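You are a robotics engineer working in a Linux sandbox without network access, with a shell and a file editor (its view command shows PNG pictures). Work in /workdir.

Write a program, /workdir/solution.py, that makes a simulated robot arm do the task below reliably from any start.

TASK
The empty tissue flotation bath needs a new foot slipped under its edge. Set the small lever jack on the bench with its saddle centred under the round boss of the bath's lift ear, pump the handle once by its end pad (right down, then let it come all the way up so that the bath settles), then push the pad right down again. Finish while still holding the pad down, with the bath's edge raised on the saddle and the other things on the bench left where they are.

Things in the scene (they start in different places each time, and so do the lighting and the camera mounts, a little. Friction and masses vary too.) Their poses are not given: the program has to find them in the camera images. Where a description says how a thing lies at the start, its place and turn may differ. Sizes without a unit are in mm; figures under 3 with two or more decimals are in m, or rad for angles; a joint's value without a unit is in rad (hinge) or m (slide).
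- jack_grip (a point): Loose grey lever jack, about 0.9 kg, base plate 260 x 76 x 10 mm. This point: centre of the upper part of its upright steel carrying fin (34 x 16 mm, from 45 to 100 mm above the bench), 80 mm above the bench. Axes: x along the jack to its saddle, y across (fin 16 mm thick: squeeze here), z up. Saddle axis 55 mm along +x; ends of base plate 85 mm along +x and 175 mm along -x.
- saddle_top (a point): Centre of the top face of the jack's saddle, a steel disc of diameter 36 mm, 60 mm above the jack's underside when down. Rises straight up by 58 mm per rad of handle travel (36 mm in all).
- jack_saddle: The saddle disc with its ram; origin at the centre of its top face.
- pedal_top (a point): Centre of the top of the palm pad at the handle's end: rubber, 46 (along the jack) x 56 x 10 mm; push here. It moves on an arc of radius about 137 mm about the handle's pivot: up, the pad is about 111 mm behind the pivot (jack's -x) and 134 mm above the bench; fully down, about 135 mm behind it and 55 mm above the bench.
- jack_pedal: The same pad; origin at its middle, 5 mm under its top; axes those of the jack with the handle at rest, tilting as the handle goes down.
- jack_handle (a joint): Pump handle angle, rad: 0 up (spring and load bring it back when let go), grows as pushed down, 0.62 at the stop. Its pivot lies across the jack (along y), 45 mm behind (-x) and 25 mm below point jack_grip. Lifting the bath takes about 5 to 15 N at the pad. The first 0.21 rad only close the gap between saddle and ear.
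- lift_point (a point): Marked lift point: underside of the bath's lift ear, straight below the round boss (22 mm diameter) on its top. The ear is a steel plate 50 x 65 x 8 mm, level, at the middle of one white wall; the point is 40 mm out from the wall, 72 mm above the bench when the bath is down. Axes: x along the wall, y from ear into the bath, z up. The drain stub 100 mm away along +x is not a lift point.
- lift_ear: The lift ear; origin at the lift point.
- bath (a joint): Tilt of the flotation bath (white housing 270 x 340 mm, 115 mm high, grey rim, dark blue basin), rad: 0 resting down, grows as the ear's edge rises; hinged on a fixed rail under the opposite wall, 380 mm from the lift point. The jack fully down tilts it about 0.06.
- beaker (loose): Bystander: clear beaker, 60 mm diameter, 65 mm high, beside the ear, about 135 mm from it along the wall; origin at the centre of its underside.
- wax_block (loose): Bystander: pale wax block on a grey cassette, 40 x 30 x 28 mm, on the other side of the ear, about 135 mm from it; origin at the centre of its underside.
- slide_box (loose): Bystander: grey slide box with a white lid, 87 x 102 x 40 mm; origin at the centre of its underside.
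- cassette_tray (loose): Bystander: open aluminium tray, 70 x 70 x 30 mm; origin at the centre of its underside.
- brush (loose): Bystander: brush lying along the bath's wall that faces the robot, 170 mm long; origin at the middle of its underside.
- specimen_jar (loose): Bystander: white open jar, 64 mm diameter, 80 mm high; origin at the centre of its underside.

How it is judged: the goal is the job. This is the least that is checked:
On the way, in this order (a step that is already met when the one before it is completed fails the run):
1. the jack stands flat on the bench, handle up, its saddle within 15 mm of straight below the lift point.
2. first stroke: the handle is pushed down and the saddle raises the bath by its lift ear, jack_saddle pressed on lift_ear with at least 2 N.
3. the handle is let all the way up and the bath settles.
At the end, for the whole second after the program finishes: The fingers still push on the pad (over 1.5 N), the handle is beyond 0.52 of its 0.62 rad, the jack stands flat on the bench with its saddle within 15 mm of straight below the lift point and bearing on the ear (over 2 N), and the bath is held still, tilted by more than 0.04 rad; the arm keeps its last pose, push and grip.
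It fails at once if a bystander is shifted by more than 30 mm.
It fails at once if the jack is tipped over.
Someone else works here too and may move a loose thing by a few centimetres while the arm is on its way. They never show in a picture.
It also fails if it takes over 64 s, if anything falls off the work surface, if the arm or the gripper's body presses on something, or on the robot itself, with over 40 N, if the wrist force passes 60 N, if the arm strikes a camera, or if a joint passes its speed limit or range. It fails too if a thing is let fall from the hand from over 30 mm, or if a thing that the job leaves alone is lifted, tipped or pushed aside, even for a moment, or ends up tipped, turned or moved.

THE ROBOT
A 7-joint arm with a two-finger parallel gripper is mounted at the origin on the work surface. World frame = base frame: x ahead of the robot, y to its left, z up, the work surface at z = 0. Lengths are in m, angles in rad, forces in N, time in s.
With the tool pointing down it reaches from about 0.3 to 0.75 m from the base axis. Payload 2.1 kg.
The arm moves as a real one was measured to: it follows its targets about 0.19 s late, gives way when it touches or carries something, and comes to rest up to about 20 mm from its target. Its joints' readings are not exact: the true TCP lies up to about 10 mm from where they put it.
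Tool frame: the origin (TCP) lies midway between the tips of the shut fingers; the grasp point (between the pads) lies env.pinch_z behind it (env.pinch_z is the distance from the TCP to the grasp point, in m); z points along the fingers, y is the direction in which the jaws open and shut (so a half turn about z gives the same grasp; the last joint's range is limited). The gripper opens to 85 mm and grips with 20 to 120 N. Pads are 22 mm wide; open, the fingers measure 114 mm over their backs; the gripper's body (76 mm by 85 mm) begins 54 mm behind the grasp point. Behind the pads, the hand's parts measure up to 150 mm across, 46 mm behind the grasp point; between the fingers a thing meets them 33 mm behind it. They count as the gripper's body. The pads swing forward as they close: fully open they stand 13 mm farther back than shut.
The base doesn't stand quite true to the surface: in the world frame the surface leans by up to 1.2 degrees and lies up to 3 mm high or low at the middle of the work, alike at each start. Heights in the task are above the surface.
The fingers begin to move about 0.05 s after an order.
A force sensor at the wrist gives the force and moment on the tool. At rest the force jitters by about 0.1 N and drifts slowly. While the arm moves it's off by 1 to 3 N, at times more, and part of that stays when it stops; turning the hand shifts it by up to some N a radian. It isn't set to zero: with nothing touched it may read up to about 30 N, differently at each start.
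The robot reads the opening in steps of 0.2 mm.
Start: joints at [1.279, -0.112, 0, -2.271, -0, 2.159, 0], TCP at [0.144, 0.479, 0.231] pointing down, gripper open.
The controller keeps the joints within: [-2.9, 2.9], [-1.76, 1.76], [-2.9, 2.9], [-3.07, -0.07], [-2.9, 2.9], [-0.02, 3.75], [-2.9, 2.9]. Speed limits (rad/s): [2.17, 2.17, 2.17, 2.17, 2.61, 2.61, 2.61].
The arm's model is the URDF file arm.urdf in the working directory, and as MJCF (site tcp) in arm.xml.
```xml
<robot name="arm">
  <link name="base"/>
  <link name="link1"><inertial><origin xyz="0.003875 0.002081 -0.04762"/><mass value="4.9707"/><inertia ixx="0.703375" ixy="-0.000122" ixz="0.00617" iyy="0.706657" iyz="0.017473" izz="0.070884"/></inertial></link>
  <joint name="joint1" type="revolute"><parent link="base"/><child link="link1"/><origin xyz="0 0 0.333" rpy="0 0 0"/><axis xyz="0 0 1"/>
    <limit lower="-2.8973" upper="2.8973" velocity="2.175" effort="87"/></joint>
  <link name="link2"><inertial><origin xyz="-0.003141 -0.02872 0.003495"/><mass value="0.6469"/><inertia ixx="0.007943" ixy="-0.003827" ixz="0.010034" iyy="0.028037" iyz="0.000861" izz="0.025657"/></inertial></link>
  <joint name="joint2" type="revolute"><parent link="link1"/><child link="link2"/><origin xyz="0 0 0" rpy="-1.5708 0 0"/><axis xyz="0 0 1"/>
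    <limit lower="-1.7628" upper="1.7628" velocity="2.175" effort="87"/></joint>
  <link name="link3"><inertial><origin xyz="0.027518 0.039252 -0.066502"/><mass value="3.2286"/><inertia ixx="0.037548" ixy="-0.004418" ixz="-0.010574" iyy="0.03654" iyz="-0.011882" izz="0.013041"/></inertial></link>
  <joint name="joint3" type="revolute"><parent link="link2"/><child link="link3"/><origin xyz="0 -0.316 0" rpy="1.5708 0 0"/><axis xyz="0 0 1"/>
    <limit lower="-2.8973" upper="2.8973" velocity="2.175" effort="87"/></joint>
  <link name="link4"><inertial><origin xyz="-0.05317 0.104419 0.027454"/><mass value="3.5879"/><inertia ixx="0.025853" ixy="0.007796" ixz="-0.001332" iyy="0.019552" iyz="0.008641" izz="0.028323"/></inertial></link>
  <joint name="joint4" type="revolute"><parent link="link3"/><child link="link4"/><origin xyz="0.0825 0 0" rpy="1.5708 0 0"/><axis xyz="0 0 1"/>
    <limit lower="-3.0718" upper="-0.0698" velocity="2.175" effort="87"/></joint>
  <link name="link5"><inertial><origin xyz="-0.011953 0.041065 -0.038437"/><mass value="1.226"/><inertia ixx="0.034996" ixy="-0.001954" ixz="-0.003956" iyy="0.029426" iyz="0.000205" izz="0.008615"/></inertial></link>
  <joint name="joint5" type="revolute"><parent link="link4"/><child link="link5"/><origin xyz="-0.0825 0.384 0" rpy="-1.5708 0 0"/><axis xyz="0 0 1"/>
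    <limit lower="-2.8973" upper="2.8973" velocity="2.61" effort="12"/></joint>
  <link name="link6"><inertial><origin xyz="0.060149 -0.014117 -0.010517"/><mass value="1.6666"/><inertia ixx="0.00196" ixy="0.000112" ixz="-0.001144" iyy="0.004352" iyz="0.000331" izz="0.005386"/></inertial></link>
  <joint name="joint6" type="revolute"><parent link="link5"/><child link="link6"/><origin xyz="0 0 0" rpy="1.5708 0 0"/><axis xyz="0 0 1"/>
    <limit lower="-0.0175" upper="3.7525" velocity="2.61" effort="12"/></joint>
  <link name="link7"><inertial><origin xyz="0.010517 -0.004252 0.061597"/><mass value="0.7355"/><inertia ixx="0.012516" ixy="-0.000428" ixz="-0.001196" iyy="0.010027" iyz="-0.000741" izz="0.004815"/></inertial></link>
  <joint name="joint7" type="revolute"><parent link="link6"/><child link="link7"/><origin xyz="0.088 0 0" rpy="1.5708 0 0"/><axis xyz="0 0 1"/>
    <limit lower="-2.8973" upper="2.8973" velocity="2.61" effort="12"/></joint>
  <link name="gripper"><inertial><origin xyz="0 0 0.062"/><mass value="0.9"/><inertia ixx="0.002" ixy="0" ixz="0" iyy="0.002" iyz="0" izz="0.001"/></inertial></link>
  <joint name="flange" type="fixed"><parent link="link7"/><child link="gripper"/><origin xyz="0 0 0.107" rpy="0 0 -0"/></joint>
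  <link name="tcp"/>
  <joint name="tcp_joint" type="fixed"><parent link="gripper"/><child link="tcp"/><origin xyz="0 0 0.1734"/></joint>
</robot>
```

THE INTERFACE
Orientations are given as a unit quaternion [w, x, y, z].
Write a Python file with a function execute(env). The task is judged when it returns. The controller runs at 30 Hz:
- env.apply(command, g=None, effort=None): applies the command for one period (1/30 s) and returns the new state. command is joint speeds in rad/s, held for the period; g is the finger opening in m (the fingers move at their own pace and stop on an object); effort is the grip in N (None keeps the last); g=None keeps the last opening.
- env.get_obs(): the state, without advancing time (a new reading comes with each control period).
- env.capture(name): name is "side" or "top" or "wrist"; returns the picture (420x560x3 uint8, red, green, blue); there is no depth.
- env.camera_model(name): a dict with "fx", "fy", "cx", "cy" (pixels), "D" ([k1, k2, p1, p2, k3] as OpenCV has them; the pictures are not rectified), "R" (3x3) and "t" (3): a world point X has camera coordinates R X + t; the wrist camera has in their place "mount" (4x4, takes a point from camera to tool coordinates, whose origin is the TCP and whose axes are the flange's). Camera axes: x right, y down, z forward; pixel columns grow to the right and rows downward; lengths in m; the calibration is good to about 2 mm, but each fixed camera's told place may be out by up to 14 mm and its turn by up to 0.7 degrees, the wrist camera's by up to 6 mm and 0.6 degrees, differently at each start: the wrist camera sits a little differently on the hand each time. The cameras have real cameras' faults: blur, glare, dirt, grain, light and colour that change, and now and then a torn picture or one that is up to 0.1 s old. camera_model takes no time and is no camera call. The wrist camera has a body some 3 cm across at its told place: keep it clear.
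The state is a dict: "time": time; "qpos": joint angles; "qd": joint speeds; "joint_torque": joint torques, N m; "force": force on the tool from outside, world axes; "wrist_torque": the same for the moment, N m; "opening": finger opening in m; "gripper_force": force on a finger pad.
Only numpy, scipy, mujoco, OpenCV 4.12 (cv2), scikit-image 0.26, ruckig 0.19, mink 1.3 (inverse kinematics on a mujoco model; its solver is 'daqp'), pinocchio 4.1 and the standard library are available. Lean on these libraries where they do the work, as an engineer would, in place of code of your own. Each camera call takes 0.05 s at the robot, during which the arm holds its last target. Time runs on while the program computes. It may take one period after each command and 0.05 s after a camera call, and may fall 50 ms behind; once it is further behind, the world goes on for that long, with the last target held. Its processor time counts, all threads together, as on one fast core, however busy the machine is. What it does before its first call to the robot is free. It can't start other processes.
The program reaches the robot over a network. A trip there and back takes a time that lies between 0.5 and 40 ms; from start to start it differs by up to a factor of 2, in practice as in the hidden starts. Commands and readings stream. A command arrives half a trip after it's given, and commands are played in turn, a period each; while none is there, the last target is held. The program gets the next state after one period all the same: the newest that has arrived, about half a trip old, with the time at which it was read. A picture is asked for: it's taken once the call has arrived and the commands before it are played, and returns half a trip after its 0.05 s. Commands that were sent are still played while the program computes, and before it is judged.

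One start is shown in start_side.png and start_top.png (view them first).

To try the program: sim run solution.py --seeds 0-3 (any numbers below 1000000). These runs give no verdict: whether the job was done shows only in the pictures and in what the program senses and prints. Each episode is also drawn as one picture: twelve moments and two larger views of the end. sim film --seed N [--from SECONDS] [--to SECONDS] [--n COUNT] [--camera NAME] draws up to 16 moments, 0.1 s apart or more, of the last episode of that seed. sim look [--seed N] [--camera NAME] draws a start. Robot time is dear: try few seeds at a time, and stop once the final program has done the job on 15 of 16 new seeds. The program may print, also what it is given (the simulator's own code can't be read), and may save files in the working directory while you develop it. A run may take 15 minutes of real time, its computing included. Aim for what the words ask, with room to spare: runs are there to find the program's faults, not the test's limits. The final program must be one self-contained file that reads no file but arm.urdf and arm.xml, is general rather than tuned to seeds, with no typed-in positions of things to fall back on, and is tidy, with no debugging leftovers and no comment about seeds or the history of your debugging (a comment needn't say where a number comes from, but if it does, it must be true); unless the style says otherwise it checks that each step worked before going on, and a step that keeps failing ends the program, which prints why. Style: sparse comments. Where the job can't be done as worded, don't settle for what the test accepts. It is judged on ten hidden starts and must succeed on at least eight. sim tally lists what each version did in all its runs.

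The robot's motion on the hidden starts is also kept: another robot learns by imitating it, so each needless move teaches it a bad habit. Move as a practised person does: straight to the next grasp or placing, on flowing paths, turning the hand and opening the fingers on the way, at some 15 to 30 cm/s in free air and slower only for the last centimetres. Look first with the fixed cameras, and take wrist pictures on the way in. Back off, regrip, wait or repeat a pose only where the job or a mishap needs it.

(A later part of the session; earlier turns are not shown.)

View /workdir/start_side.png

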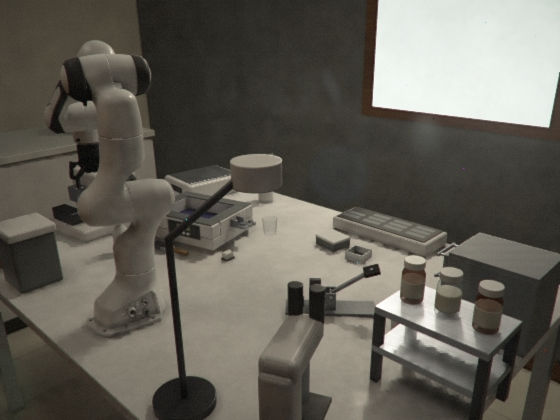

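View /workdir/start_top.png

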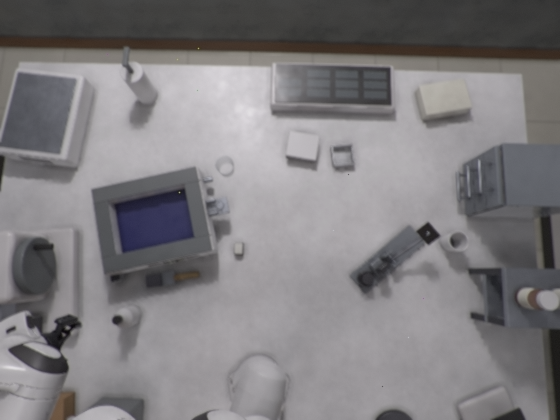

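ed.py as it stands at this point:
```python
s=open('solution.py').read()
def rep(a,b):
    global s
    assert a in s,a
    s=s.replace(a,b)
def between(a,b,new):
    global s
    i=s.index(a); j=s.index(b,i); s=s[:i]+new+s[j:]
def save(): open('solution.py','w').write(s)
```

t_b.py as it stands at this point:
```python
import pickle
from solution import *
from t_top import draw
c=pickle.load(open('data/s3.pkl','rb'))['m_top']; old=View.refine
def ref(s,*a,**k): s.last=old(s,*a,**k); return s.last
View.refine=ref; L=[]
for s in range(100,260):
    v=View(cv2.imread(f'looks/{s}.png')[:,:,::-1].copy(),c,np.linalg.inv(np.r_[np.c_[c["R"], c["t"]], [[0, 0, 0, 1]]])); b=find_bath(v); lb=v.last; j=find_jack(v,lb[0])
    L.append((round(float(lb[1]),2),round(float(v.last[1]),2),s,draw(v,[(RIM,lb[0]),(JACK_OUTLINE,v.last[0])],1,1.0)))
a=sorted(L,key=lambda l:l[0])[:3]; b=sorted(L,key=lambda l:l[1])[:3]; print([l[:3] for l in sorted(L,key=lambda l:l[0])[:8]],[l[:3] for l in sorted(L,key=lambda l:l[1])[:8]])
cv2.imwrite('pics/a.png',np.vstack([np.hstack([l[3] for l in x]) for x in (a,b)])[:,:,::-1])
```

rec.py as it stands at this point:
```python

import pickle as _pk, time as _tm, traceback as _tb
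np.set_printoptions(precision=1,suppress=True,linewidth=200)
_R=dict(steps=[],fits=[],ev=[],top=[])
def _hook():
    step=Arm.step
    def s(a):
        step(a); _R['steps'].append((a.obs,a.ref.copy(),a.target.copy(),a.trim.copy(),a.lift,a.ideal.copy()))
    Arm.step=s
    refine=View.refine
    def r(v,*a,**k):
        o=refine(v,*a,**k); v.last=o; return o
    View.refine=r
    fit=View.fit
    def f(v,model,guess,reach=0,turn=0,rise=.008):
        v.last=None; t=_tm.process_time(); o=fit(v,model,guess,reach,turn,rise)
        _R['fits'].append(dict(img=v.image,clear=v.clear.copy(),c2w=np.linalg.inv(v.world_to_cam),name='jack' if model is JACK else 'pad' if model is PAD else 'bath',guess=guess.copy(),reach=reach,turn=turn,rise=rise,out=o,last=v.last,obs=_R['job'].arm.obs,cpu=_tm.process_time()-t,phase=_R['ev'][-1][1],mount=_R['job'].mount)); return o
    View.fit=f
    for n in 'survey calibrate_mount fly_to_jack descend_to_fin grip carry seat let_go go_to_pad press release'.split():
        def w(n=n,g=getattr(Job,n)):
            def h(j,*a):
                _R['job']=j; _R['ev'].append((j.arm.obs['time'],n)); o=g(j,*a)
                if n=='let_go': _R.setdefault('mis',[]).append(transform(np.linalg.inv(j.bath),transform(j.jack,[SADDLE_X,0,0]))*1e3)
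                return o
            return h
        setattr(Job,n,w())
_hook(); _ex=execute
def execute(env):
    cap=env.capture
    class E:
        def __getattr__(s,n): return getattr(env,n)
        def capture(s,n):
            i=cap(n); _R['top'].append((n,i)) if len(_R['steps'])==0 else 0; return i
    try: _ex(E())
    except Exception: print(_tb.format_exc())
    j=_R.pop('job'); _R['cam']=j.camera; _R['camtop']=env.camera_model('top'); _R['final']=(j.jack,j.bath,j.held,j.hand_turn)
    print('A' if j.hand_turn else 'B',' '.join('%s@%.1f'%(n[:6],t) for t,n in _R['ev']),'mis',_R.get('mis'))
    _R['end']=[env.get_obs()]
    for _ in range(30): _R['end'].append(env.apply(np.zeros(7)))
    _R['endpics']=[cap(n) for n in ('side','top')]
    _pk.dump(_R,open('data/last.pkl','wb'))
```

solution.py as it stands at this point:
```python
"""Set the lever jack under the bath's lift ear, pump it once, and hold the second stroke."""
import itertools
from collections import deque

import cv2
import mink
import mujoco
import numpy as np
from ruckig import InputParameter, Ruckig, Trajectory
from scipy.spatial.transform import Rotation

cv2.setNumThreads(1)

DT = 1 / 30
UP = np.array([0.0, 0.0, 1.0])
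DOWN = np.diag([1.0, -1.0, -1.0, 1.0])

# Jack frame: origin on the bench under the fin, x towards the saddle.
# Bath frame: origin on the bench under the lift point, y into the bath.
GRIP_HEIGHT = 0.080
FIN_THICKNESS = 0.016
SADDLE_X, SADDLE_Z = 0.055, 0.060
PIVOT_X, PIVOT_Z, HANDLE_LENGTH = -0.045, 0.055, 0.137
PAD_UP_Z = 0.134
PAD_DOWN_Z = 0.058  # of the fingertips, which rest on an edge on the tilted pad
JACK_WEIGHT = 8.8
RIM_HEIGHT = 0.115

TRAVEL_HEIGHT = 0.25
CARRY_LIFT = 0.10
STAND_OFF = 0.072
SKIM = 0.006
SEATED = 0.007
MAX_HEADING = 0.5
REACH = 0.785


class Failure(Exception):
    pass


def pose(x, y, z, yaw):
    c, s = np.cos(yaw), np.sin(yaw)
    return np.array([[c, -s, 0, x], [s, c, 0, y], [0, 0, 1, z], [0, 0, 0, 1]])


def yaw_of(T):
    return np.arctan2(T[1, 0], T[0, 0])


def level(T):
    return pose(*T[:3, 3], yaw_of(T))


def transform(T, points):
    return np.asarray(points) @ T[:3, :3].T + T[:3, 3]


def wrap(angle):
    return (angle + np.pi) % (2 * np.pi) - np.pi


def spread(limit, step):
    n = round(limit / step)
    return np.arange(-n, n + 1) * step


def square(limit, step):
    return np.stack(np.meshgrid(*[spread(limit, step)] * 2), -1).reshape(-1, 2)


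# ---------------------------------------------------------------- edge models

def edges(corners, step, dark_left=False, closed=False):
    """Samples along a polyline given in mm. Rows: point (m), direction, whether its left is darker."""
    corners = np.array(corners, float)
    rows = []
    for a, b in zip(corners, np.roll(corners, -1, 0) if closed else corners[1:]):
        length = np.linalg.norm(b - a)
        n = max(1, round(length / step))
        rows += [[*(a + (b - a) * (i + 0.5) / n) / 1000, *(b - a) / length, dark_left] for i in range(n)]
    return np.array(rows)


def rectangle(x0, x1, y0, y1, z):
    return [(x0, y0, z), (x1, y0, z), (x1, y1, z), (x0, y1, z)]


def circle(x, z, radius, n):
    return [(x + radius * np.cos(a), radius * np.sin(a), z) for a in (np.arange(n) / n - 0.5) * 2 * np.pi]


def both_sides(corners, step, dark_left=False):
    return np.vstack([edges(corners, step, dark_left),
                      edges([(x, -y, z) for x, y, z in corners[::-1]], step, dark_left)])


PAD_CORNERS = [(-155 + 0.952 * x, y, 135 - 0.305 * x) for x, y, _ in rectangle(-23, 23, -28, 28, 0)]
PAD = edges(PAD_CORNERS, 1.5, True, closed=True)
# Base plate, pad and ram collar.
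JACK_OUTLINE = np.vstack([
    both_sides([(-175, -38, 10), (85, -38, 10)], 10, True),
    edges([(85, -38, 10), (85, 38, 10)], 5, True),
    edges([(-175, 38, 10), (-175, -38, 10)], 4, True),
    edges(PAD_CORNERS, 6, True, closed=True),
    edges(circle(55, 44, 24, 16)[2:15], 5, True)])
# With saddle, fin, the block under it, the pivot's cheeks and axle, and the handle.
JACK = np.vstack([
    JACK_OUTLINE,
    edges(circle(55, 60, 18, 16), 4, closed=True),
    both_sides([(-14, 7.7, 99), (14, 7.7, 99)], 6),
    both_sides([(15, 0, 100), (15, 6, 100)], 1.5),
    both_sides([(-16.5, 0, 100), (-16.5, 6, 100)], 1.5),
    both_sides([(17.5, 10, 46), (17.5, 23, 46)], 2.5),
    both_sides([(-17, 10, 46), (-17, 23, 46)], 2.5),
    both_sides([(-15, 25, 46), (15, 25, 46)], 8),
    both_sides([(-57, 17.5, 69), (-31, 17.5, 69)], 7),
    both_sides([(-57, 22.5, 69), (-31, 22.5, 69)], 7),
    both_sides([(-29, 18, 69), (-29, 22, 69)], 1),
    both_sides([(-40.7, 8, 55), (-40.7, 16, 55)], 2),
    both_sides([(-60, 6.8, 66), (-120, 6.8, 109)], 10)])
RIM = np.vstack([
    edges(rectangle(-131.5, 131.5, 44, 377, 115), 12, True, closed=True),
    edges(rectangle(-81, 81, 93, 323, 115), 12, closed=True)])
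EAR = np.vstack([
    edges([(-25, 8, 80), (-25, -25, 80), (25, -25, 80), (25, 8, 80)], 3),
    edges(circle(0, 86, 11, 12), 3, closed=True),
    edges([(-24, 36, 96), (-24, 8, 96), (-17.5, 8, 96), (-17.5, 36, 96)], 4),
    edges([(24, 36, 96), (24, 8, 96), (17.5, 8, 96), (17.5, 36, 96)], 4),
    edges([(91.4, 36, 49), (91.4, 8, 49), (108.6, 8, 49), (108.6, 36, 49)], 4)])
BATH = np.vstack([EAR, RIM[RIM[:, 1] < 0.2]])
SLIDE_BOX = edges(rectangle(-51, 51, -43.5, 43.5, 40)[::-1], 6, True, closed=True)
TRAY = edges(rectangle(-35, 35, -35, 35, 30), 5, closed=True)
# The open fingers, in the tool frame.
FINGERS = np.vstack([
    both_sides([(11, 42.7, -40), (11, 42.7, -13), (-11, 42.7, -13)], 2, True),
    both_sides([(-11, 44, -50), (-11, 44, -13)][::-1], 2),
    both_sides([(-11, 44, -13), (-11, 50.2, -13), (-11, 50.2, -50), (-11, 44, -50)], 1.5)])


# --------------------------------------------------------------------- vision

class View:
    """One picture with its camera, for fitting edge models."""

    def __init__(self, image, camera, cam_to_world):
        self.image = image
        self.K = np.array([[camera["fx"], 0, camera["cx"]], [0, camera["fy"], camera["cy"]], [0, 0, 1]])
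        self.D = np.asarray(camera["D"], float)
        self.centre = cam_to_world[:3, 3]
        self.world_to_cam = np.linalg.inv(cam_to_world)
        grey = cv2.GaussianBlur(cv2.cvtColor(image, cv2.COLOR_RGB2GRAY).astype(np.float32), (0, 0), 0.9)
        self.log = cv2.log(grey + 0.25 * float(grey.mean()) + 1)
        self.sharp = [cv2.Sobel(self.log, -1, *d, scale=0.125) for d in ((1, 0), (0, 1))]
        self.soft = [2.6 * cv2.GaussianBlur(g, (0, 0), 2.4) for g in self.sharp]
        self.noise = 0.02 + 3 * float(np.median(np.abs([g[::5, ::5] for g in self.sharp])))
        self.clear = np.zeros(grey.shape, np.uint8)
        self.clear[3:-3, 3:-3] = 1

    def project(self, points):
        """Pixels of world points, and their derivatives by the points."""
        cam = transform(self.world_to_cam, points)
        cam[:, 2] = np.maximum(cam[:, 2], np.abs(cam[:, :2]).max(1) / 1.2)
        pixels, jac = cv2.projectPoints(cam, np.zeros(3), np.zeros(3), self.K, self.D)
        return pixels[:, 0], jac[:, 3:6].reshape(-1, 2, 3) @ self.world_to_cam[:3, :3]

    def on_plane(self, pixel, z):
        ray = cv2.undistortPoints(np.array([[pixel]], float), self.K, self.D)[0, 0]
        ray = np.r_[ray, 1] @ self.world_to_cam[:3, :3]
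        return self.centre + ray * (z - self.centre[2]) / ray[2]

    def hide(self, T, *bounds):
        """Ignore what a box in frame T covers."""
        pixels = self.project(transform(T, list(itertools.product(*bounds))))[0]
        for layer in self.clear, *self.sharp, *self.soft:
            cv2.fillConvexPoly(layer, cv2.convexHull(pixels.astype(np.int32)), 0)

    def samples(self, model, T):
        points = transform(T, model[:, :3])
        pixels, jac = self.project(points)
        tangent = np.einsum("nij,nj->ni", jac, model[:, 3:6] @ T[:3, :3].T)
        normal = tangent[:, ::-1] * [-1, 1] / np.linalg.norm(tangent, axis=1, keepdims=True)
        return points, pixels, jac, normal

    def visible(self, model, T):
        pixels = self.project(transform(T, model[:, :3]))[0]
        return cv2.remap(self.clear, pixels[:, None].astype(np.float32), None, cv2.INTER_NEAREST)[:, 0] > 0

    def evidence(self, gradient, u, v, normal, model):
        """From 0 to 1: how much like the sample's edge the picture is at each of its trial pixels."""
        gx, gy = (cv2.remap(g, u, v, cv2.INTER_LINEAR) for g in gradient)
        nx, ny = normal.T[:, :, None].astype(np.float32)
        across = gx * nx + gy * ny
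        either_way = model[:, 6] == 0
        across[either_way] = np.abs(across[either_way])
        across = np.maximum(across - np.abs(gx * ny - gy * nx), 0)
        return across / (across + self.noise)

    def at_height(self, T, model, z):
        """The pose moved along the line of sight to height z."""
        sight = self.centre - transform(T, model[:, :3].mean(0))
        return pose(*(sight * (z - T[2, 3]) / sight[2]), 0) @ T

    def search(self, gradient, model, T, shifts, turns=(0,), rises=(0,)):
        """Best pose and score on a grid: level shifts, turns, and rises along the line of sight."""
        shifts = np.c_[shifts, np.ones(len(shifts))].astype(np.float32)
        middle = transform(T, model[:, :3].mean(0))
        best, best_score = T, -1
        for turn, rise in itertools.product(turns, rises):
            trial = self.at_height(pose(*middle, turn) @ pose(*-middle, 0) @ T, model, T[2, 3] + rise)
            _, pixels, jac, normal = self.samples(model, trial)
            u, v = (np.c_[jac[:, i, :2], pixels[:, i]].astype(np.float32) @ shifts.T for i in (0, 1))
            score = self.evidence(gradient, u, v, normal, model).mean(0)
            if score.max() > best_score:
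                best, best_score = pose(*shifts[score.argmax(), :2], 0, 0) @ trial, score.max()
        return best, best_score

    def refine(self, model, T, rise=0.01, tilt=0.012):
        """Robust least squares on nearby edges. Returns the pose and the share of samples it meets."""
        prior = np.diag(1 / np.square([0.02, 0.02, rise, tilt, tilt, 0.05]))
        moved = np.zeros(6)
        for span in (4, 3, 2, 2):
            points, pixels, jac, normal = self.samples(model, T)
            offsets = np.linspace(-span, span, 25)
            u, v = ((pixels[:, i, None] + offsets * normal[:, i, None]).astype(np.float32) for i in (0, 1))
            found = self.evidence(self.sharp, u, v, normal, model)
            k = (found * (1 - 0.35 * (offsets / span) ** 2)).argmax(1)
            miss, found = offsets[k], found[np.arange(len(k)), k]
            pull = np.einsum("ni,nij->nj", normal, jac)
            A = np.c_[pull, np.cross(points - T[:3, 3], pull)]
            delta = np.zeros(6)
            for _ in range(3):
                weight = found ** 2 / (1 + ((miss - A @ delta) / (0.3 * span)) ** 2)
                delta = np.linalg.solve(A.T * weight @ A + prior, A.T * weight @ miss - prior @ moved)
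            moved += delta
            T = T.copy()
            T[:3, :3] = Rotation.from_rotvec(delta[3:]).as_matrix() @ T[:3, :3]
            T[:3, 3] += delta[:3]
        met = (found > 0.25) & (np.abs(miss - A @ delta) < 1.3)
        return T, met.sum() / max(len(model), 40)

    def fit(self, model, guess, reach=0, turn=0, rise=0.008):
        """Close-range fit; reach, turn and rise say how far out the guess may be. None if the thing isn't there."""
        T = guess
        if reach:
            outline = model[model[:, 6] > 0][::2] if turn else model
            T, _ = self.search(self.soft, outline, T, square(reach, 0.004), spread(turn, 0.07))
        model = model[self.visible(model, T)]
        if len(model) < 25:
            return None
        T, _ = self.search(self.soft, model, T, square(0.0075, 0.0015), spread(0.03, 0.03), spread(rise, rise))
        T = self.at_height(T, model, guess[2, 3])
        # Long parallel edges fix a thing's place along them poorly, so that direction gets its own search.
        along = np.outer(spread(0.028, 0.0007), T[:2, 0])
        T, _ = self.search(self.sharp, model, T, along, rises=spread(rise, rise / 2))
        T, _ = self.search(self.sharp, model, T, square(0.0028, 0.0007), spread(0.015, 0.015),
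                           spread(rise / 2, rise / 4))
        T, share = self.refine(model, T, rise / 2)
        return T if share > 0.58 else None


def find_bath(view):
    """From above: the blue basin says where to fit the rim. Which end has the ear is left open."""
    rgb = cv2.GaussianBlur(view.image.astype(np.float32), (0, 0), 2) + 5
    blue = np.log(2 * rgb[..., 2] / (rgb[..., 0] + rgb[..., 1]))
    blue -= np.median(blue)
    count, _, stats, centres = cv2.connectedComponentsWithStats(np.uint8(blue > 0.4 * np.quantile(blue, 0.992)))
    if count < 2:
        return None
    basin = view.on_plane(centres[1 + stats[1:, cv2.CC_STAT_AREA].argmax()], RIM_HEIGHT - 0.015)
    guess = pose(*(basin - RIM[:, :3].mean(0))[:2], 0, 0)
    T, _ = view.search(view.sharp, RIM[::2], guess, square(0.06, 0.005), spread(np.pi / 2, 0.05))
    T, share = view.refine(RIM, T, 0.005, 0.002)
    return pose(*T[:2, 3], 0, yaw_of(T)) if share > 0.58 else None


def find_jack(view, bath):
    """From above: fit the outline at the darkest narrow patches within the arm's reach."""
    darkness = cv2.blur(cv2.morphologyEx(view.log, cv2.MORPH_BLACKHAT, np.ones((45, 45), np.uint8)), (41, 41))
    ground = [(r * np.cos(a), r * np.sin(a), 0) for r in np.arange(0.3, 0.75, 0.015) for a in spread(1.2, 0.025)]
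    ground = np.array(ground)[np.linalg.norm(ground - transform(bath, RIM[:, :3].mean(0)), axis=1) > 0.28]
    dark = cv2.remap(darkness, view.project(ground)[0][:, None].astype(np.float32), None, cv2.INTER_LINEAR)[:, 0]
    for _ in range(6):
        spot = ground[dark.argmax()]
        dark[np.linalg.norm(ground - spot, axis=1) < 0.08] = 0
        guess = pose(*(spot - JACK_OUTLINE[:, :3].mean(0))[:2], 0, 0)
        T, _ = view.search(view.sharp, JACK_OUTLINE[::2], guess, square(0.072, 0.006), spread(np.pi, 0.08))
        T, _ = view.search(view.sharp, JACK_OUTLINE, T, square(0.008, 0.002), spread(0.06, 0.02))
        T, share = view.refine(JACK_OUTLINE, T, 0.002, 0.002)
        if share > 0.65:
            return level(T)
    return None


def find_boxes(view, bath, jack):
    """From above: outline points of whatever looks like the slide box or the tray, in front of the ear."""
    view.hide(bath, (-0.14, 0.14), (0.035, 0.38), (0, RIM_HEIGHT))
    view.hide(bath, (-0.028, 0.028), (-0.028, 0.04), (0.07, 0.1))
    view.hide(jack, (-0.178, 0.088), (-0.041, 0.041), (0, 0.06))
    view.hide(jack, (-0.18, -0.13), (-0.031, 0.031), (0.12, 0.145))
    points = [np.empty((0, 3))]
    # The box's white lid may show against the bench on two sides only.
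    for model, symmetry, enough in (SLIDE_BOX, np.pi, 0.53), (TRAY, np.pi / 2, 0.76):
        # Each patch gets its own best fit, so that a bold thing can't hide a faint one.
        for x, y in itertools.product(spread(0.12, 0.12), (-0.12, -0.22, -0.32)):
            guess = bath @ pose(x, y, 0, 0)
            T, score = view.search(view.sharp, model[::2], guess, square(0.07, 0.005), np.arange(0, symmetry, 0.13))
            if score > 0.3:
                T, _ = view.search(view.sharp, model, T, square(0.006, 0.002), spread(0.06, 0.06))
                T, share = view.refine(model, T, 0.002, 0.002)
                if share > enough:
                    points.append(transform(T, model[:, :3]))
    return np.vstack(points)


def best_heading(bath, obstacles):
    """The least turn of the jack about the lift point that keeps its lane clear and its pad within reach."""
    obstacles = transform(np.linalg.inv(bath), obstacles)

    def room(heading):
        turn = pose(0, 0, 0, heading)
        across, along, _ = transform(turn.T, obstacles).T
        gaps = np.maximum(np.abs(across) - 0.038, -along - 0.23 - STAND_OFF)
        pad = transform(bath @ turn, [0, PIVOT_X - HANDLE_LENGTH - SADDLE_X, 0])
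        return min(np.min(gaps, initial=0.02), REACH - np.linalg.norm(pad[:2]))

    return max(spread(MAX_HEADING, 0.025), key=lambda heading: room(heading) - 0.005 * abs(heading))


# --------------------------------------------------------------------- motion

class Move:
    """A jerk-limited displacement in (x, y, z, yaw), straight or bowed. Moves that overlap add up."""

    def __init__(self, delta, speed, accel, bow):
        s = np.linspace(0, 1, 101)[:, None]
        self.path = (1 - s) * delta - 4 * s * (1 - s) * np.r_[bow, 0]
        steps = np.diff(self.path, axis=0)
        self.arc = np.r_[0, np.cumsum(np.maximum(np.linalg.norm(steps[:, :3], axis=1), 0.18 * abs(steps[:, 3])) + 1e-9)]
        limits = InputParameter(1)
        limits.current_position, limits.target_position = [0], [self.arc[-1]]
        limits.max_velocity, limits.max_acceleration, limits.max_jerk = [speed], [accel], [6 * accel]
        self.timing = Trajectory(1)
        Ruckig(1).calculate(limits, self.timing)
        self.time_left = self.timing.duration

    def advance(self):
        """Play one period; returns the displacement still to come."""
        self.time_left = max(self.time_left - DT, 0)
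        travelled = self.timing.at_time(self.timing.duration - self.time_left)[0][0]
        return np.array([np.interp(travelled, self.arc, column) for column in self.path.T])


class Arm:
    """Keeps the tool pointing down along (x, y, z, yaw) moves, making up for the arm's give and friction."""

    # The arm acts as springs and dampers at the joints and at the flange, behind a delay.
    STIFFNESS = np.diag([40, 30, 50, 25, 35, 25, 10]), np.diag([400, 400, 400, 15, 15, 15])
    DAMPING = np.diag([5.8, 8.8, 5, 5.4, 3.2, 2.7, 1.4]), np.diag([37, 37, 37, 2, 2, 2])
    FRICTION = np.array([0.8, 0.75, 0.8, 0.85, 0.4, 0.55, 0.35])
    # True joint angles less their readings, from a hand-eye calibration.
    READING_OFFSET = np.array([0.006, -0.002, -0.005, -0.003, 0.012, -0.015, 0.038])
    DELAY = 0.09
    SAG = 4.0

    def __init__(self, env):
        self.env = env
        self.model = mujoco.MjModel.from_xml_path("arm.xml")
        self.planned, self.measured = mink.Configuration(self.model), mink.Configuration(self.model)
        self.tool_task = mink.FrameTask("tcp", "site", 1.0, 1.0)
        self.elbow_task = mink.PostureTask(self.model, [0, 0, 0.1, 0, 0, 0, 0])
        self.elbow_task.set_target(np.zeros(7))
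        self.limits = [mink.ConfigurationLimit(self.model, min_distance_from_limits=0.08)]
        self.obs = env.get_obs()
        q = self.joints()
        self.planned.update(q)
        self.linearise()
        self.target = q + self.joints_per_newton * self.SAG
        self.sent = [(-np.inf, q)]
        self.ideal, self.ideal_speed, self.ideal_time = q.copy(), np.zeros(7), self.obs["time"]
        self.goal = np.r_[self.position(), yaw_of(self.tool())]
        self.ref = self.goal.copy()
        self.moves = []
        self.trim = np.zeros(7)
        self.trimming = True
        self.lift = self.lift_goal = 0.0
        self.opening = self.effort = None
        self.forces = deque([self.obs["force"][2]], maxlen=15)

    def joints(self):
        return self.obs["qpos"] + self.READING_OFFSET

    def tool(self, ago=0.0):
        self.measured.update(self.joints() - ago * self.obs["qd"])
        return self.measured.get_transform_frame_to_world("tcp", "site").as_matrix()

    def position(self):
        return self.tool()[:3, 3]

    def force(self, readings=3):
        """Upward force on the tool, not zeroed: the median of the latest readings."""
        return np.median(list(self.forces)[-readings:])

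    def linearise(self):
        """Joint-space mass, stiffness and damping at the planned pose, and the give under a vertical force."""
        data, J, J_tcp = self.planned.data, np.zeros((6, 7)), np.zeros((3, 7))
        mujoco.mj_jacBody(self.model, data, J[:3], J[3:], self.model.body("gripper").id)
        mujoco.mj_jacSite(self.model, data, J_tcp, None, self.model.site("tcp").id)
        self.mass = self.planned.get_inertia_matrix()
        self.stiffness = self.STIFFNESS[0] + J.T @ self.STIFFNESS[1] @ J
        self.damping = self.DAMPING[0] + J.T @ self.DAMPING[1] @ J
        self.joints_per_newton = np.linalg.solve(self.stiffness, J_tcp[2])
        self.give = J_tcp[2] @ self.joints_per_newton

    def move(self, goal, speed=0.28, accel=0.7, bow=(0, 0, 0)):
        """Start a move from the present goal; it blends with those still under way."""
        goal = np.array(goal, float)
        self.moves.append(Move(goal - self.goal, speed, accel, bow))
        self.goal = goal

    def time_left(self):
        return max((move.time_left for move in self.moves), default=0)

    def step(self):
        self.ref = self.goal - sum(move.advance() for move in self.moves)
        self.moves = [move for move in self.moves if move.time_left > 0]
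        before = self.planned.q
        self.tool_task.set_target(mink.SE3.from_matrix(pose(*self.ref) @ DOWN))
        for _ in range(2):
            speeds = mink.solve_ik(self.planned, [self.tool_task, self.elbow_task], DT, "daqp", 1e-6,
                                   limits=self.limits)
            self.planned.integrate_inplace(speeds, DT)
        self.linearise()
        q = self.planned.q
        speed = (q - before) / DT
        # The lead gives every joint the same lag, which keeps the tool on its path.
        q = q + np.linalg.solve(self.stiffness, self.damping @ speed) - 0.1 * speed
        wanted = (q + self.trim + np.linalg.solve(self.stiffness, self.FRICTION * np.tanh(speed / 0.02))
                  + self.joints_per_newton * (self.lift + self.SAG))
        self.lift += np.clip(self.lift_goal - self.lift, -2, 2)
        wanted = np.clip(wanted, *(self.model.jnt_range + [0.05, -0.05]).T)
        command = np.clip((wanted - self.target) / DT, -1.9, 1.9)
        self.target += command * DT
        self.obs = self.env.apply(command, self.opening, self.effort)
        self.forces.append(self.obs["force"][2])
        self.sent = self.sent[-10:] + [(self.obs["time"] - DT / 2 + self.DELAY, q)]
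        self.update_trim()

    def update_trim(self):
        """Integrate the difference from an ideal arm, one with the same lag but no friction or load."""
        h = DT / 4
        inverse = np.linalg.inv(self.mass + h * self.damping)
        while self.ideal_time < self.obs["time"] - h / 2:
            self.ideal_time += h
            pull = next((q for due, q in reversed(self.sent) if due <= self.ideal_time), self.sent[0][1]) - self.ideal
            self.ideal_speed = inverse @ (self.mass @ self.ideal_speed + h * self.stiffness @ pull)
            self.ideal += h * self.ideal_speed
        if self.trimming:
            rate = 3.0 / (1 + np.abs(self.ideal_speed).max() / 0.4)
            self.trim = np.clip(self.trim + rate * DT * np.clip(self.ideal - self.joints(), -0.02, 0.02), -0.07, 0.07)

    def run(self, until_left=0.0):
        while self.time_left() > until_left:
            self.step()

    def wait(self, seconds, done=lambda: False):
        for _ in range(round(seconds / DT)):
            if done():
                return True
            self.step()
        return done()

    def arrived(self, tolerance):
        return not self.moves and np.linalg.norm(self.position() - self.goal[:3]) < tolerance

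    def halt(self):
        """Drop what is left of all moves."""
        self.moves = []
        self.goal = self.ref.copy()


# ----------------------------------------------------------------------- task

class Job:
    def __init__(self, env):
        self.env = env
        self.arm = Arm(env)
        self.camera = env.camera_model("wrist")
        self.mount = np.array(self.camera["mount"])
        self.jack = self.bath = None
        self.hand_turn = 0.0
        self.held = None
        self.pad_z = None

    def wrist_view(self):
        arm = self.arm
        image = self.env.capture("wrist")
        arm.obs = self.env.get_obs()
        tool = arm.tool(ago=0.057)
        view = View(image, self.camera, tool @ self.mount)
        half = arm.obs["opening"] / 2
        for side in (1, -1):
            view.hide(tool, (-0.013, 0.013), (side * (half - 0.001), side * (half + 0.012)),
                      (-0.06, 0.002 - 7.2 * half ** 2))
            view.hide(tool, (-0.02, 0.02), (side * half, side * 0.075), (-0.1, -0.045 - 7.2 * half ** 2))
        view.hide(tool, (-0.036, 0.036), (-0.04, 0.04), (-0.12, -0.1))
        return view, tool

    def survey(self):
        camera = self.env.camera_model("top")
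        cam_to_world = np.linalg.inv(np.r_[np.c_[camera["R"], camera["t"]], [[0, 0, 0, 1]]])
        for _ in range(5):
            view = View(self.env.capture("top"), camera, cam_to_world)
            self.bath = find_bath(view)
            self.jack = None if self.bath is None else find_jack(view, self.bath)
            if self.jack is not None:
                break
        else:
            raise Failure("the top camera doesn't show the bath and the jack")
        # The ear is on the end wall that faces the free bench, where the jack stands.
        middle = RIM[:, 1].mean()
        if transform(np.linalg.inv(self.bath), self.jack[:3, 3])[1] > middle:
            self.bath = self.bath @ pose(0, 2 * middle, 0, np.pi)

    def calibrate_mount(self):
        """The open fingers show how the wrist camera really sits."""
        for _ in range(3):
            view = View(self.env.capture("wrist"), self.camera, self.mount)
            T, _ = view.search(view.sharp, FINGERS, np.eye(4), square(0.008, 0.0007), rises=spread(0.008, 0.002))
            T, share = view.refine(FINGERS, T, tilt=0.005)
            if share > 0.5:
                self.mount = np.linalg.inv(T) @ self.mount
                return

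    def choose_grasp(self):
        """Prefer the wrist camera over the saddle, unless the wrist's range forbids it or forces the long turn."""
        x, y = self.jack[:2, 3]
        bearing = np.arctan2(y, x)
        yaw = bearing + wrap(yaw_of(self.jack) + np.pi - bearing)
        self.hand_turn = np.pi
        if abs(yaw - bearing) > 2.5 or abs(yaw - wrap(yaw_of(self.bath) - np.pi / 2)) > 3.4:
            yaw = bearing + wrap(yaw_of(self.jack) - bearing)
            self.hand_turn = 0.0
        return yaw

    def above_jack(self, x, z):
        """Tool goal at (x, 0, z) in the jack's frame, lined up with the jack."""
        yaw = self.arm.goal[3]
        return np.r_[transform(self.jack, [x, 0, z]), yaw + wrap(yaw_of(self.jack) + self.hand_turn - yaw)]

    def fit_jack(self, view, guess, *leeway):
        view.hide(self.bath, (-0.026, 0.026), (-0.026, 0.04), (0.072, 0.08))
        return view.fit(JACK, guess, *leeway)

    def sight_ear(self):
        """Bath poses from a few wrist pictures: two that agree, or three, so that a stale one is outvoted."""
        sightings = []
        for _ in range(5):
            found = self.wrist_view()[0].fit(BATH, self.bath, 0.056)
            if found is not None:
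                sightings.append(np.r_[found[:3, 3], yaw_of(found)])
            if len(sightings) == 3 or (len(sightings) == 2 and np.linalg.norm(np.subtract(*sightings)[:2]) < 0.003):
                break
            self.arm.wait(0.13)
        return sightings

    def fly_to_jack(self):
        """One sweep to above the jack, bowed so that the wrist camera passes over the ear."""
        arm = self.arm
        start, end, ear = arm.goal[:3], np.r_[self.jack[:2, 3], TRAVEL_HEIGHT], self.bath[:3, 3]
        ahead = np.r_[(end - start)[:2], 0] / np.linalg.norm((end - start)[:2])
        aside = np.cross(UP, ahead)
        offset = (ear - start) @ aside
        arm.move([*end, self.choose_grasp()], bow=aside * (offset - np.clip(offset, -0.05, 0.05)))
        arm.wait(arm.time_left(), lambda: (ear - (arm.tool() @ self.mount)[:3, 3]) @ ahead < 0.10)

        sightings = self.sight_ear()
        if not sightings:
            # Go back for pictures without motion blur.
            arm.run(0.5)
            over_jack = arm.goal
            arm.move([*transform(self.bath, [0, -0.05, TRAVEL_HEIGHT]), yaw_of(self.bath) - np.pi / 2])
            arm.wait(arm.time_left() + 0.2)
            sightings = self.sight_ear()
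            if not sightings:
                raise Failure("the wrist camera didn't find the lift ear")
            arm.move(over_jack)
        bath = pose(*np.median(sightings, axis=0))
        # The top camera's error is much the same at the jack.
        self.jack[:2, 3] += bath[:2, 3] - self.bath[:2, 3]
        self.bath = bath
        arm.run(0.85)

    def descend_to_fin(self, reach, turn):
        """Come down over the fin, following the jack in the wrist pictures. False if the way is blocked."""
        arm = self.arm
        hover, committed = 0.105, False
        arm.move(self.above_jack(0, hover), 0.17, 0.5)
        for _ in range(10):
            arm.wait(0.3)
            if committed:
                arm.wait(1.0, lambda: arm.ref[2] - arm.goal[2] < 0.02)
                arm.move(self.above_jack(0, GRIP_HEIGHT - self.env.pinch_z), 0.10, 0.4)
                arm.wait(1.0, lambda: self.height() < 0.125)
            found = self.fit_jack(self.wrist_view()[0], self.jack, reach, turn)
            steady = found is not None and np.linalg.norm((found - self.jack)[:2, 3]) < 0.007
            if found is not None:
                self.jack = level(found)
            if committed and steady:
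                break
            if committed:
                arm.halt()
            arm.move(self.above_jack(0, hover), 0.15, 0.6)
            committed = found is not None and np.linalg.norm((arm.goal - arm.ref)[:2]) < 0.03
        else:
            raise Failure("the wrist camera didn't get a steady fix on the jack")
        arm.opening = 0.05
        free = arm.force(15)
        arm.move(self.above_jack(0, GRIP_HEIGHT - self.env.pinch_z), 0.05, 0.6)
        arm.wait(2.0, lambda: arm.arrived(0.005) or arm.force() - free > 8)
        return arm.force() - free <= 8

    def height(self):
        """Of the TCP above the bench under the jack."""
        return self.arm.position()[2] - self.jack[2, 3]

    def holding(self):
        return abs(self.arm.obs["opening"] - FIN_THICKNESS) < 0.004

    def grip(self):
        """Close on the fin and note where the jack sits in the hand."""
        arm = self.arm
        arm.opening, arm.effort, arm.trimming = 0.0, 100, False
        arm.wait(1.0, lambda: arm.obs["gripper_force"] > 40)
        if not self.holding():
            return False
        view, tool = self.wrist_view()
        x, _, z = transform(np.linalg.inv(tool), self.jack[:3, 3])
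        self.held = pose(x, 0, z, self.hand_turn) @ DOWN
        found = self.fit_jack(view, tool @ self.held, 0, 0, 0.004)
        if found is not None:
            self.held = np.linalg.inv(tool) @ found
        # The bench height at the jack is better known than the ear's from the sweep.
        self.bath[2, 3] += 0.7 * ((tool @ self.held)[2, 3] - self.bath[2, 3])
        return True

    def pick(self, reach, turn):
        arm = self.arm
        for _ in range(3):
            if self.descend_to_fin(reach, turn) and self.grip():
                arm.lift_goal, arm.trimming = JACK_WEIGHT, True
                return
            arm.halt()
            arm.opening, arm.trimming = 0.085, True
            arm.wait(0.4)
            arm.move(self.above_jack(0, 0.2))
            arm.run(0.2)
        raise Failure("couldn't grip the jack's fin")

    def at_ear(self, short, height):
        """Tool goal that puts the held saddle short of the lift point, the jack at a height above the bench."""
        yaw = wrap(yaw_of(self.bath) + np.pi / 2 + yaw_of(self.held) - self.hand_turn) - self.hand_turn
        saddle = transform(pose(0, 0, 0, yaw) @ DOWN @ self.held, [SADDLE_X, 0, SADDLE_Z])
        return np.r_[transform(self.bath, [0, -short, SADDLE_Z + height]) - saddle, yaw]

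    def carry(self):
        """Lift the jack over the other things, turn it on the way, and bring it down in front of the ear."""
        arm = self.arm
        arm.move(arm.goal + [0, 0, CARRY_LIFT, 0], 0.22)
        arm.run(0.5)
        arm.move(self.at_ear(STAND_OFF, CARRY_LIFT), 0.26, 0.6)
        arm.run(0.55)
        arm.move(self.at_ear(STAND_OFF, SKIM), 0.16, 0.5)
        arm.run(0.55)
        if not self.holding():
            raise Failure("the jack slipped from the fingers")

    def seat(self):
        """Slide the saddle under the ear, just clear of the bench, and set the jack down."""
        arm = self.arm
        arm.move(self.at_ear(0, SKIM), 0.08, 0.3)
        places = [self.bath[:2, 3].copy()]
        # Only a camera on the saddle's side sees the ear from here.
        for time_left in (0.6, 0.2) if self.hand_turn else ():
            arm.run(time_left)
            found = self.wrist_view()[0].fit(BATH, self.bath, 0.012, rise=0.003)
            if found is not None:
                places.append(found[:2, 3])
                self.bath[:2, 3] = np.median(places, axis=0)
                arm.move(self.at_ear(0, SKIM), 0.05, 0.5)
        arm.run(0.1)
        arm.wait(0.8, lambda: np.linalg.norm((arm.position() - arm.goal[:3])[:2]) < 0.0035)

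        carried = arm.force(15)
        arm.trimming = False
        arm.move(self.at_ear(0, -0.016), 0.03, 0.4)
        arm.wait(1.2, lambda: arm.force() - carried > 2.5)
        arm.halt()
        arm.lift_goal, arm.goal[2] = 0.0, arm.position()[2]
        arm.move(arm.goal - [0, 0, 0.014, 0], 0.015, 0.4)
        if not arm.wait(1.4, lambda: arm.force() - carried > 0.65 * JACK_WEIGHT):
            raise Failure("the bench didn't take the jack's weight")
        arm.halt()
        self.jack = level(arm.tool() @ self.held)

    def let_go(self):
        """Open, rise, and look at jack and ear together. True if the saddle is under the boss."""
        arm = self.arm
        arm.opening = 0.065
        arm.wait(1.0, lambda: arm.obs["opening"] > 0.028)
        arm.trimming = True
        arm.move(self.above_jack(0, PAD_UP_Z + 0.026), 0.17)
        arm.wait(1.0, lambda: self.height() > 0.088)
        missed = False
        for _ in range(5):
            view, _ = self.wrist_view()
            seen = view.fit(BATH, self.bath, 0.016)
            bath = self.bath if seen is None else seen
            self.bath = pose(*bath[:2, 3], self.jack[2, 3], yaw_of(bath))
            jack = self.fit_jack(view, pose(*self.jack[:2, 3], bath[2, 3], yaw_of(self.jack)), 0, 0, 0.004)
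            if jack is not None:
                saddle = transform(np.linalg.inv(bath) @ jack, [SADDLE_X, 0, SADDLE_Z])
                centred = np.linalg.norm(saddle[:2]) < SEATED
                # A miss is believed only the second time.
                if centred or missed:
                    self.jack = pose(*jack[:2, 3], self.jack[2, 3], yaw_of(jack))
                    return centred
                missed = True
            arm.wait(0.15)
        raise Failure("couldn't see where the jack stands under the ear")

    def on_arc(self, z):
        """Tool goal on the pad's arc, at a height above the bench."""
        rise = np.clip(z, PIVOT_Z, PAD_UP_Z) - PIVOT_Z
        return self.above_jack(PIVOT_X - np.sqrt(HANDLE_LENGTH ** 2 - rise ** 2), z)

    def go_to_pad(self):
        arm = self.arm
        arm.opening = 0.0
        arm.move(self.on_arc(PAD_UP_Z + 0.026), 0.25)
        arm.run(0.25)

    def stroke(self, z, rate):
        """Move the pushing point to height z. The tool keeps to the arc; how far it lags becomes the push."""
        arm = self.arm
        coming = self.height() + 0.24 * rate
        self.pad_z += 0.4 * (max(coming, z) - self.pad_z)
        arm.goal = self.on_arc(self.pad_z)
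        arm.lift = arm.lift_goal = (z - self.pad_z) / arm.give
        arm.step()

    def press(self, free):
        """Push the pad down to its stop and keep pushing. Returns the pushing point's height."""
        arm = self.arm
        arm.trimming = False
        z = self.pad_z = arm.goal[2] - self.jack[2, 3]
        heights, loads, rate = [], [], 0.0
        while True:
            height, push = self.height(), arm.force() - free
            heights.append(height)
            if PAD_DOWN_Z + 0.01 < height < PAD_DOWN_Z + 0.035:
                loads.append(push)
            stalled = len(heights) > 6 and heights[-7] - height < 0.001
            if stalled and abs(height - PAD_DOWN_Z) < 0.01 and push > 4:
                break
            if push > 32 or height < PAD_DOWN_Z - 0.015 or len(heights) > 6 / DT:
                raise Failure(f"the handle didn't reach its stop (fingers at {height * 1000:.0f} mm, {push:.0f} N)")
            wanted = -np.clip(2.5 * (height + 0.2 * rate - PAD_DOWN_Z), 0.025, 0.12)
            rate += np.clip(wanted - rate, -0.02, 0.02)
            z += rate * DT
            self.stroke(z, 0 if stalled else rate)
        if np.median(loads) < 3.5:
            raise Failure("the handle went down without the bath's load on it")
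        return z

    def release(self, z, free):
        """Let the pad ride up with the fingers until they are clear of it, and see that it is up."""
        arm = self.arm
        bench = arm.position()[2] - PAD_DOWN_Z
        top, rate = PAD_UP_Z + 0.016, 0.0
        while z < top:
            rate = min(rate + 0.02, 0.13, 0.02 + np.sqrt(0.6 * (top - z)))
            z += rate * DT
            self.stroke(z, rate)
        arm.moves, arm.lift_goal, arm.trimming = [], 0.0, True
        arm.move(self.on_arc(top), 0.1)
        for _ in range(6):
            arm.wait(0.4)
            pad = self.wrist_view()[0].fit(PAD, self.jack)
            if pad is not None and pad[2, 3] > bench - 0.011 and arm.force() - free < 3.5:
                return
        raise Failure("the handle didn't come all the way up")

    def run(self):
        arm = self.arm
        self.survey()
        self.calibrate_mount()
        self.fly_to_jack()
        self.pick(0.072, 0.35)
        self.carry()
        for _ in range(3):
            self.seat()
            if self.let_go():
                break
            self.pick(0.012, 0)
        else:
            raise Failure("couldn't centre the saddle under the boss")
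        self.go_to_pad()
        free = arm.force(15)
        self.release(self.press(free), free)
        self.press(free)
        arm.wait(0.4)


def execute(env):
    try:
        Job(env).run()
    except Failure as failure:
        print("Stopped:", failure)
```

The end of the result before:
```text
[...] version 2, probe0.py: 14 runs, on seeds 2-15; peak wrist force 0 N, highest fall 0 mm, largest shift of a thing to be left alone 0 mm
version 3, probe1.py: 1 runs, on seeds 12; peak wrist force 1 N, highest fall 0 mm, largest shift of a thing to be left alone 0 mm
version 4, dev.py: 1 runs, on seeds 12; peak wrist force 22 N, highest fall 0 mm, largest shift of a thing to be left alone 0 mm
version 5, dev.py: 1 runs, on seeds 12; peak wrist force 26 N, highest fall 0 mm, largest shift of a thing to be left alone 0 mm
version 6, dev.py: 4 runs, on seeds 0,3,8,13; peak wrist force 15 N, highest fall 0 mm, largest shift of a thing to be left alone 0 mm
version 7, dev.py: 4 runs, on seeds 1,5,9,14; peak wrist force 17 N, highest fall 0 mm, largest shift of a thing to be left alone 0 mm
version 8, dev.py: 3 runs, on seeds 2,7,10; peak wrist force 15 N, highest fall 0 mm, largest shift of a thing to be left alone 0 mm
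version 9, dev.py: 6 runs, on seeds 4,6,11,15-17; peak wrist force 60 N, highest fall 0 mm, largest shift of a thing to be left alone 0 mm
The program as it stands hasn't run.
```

```bash
cd /workdir && export OMP_NUM_THREADS=1 OPENBLAS_NUM_THREADS=1 && python - <<'E'
from ed import *
between('''    count, _, stats, centres = cv2.connectedComponentsWithStats''','''def find_jack''','''    _, _, stats, centres = cv2.connectedComponentsWithStats(np.uint8(blue > 0.4 * np.quantile(blue, 0.992)))
    for patch in 1 + np.argsort(-stats[1:, cv2.CC_STAT_AREA])[:5]:
        basin = view.on_plane(centres[patch], RIM_HEIGHT - 0.015)
        guess = pose(*(basin - RIM[:, :3].mean(0))[:2], 0, 0)
        T, _ = view.search(view.sharp, RIM[::2], guess, square(0.06, 0.005), spread(np.pi / 2, 0.05))
        T, share = view.refine(RIM, T, 0.005, 0.002)
        if share > 0.58:
            return pose(*T[:2, 3], 0, yaw_of(T))
    return None


''')
rep('''            self.bath = self.bath @ pose(0, 2 * middle, 0, np.pi)
''','''            self.bath = self.bath @ pose(0, 2 * middle, 0, np.pi)
        self.heading = best_heading(self.bath, find_boxes(view, self.bath, self.jack))
''')
rep('''        self.hand_turn = 0.0
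        self.held = None''','''        self.heading = self.hand_turn = 0.0
        self.held = None''')
rep('''abs(yaw - wrap(yaw_of(self.bath) - np.pi / 2)) > 3.4''','''abs(yaw - wrap(yaw_of(self.bath) + self.heading - np.pi / 2)) > 3.4''')
rep('''        yaw = wrap(yaw_of(self.bath) + np.pi / 2 + yaw_of(self.held) - self.hand_turn) - self.hand_turn
''','''        lane = self.bath @ pose(0, 0, 0, self.heading)
        yaw = wrap(yaw_of(lane) + np.pi / 2 + yaw_of(self.held) - self.hand_turn) - self.hand_turn
''')
rep('''transform(self.bath, [0, -short, SADDLE_Z + height])''','''transform(lane, [0, -short, SADDLE_Z + height])''')
rep('''self.at_ear(0, -0.016), 0.03, 0.4)
        arm.wait(1.2,''','''self.at_ear(0, -0.016), 0.022, 0.4)
        arm.wait(1.5,''')
save()
E
sed -i "s/print('A' if j.hand_turn else 'B',/print('A' if j.hand_turn else 'B','head %.0f'%np.degrees(j.heading),/" rec.py
python t_b.py; cat t_box.py
```

```text
[(0.67, 0.94, 125), (0.69, 0.88, 109), (0.69, 0.9, 212), (0.7, 0.83, 215), (0.7, 0.85, 220), (0.7, 0.91, 241), (0.71, 0.88, 218), (0.71, 0.92, 235)] [(0.9, 0.75, 143), (0.83, 0.76, 228), (0.76, 0.77, 116), (0.8, 0.78, 204), (0.89, 0.78, 230), (0.9, 0.79, 128), (0.73, 0.79, 192), (0.83, 0.8, 251)]
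import pickle,time,glob
from solution import *
c=pickle.load(open('data/s3.pkl','rb'))['m_top']
ims=[];log=[]
for n in ['pics/l16.png']+[f'looks/{s}.png' for s in range(100,260)]:
    v=View(cv2.imread(n)[:,:,::-1].copy(),c,np.linalg.inv(np.r_[np.c_[c["R"], c["t"]], [[0, 0, 0, 1]]])); b=find_bath(v)
    j=find_jack(v,b); im=v.image.copy(); t=time.process_time(); P=find_boxes(v,b,j); h=best_heading(b,P); log.append(time.process_time()-t)
    r=[np.linalg.norm(transform(b@pose(0,0,0,a),[0,-.237,0])[:2]) for a in (0,h)]
    if h==0 and r[0]<.72: continue
    Q=transform(np.linalg.inv(b@pose(0,0,0,h)),P); print(n,'%.0f deg r %.3f %.3f gap %.0f'%(np.degrees(h),*r,1e3*np.min(np.maximum(abs(Q[:,0])-.038,-Q[:,1]-.302),initial=.1)),'ear',b[:2,3].round(2),'%.0f'%np.degrees(yaw_of(b)))
    for p in (v.project(P)[0] if len(P) else []): cv2.circle(im,tuple(np.round(p).astype(int).tolist()),1,(255,0,0),-1)
    for p in v.project(transform(b@pose(0,0,0,h),[(x,y,0) for x in(-.038,.038) for y in np.arange(-.3,.03,.004)]))[0]: im[int(p[1]),int(p[0])]=(0,160,0)
    im=im[80:290,150:400].copy(); cv2.putText(im,'%s %.0f'%(n[-7:-4],np.degrees(h)),(2,205),0,.45,(0,0,255)); ims.append(im)
print(np.mean(log),max(log))
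while len(ims)%6: ims.append(ims[0]*0)
cv2.imwrite('pics/a.png',np.vstack([np.hstack(ims[i:i+6]) for i in range(0,len(ims),6)])[:,:,::-1])
```

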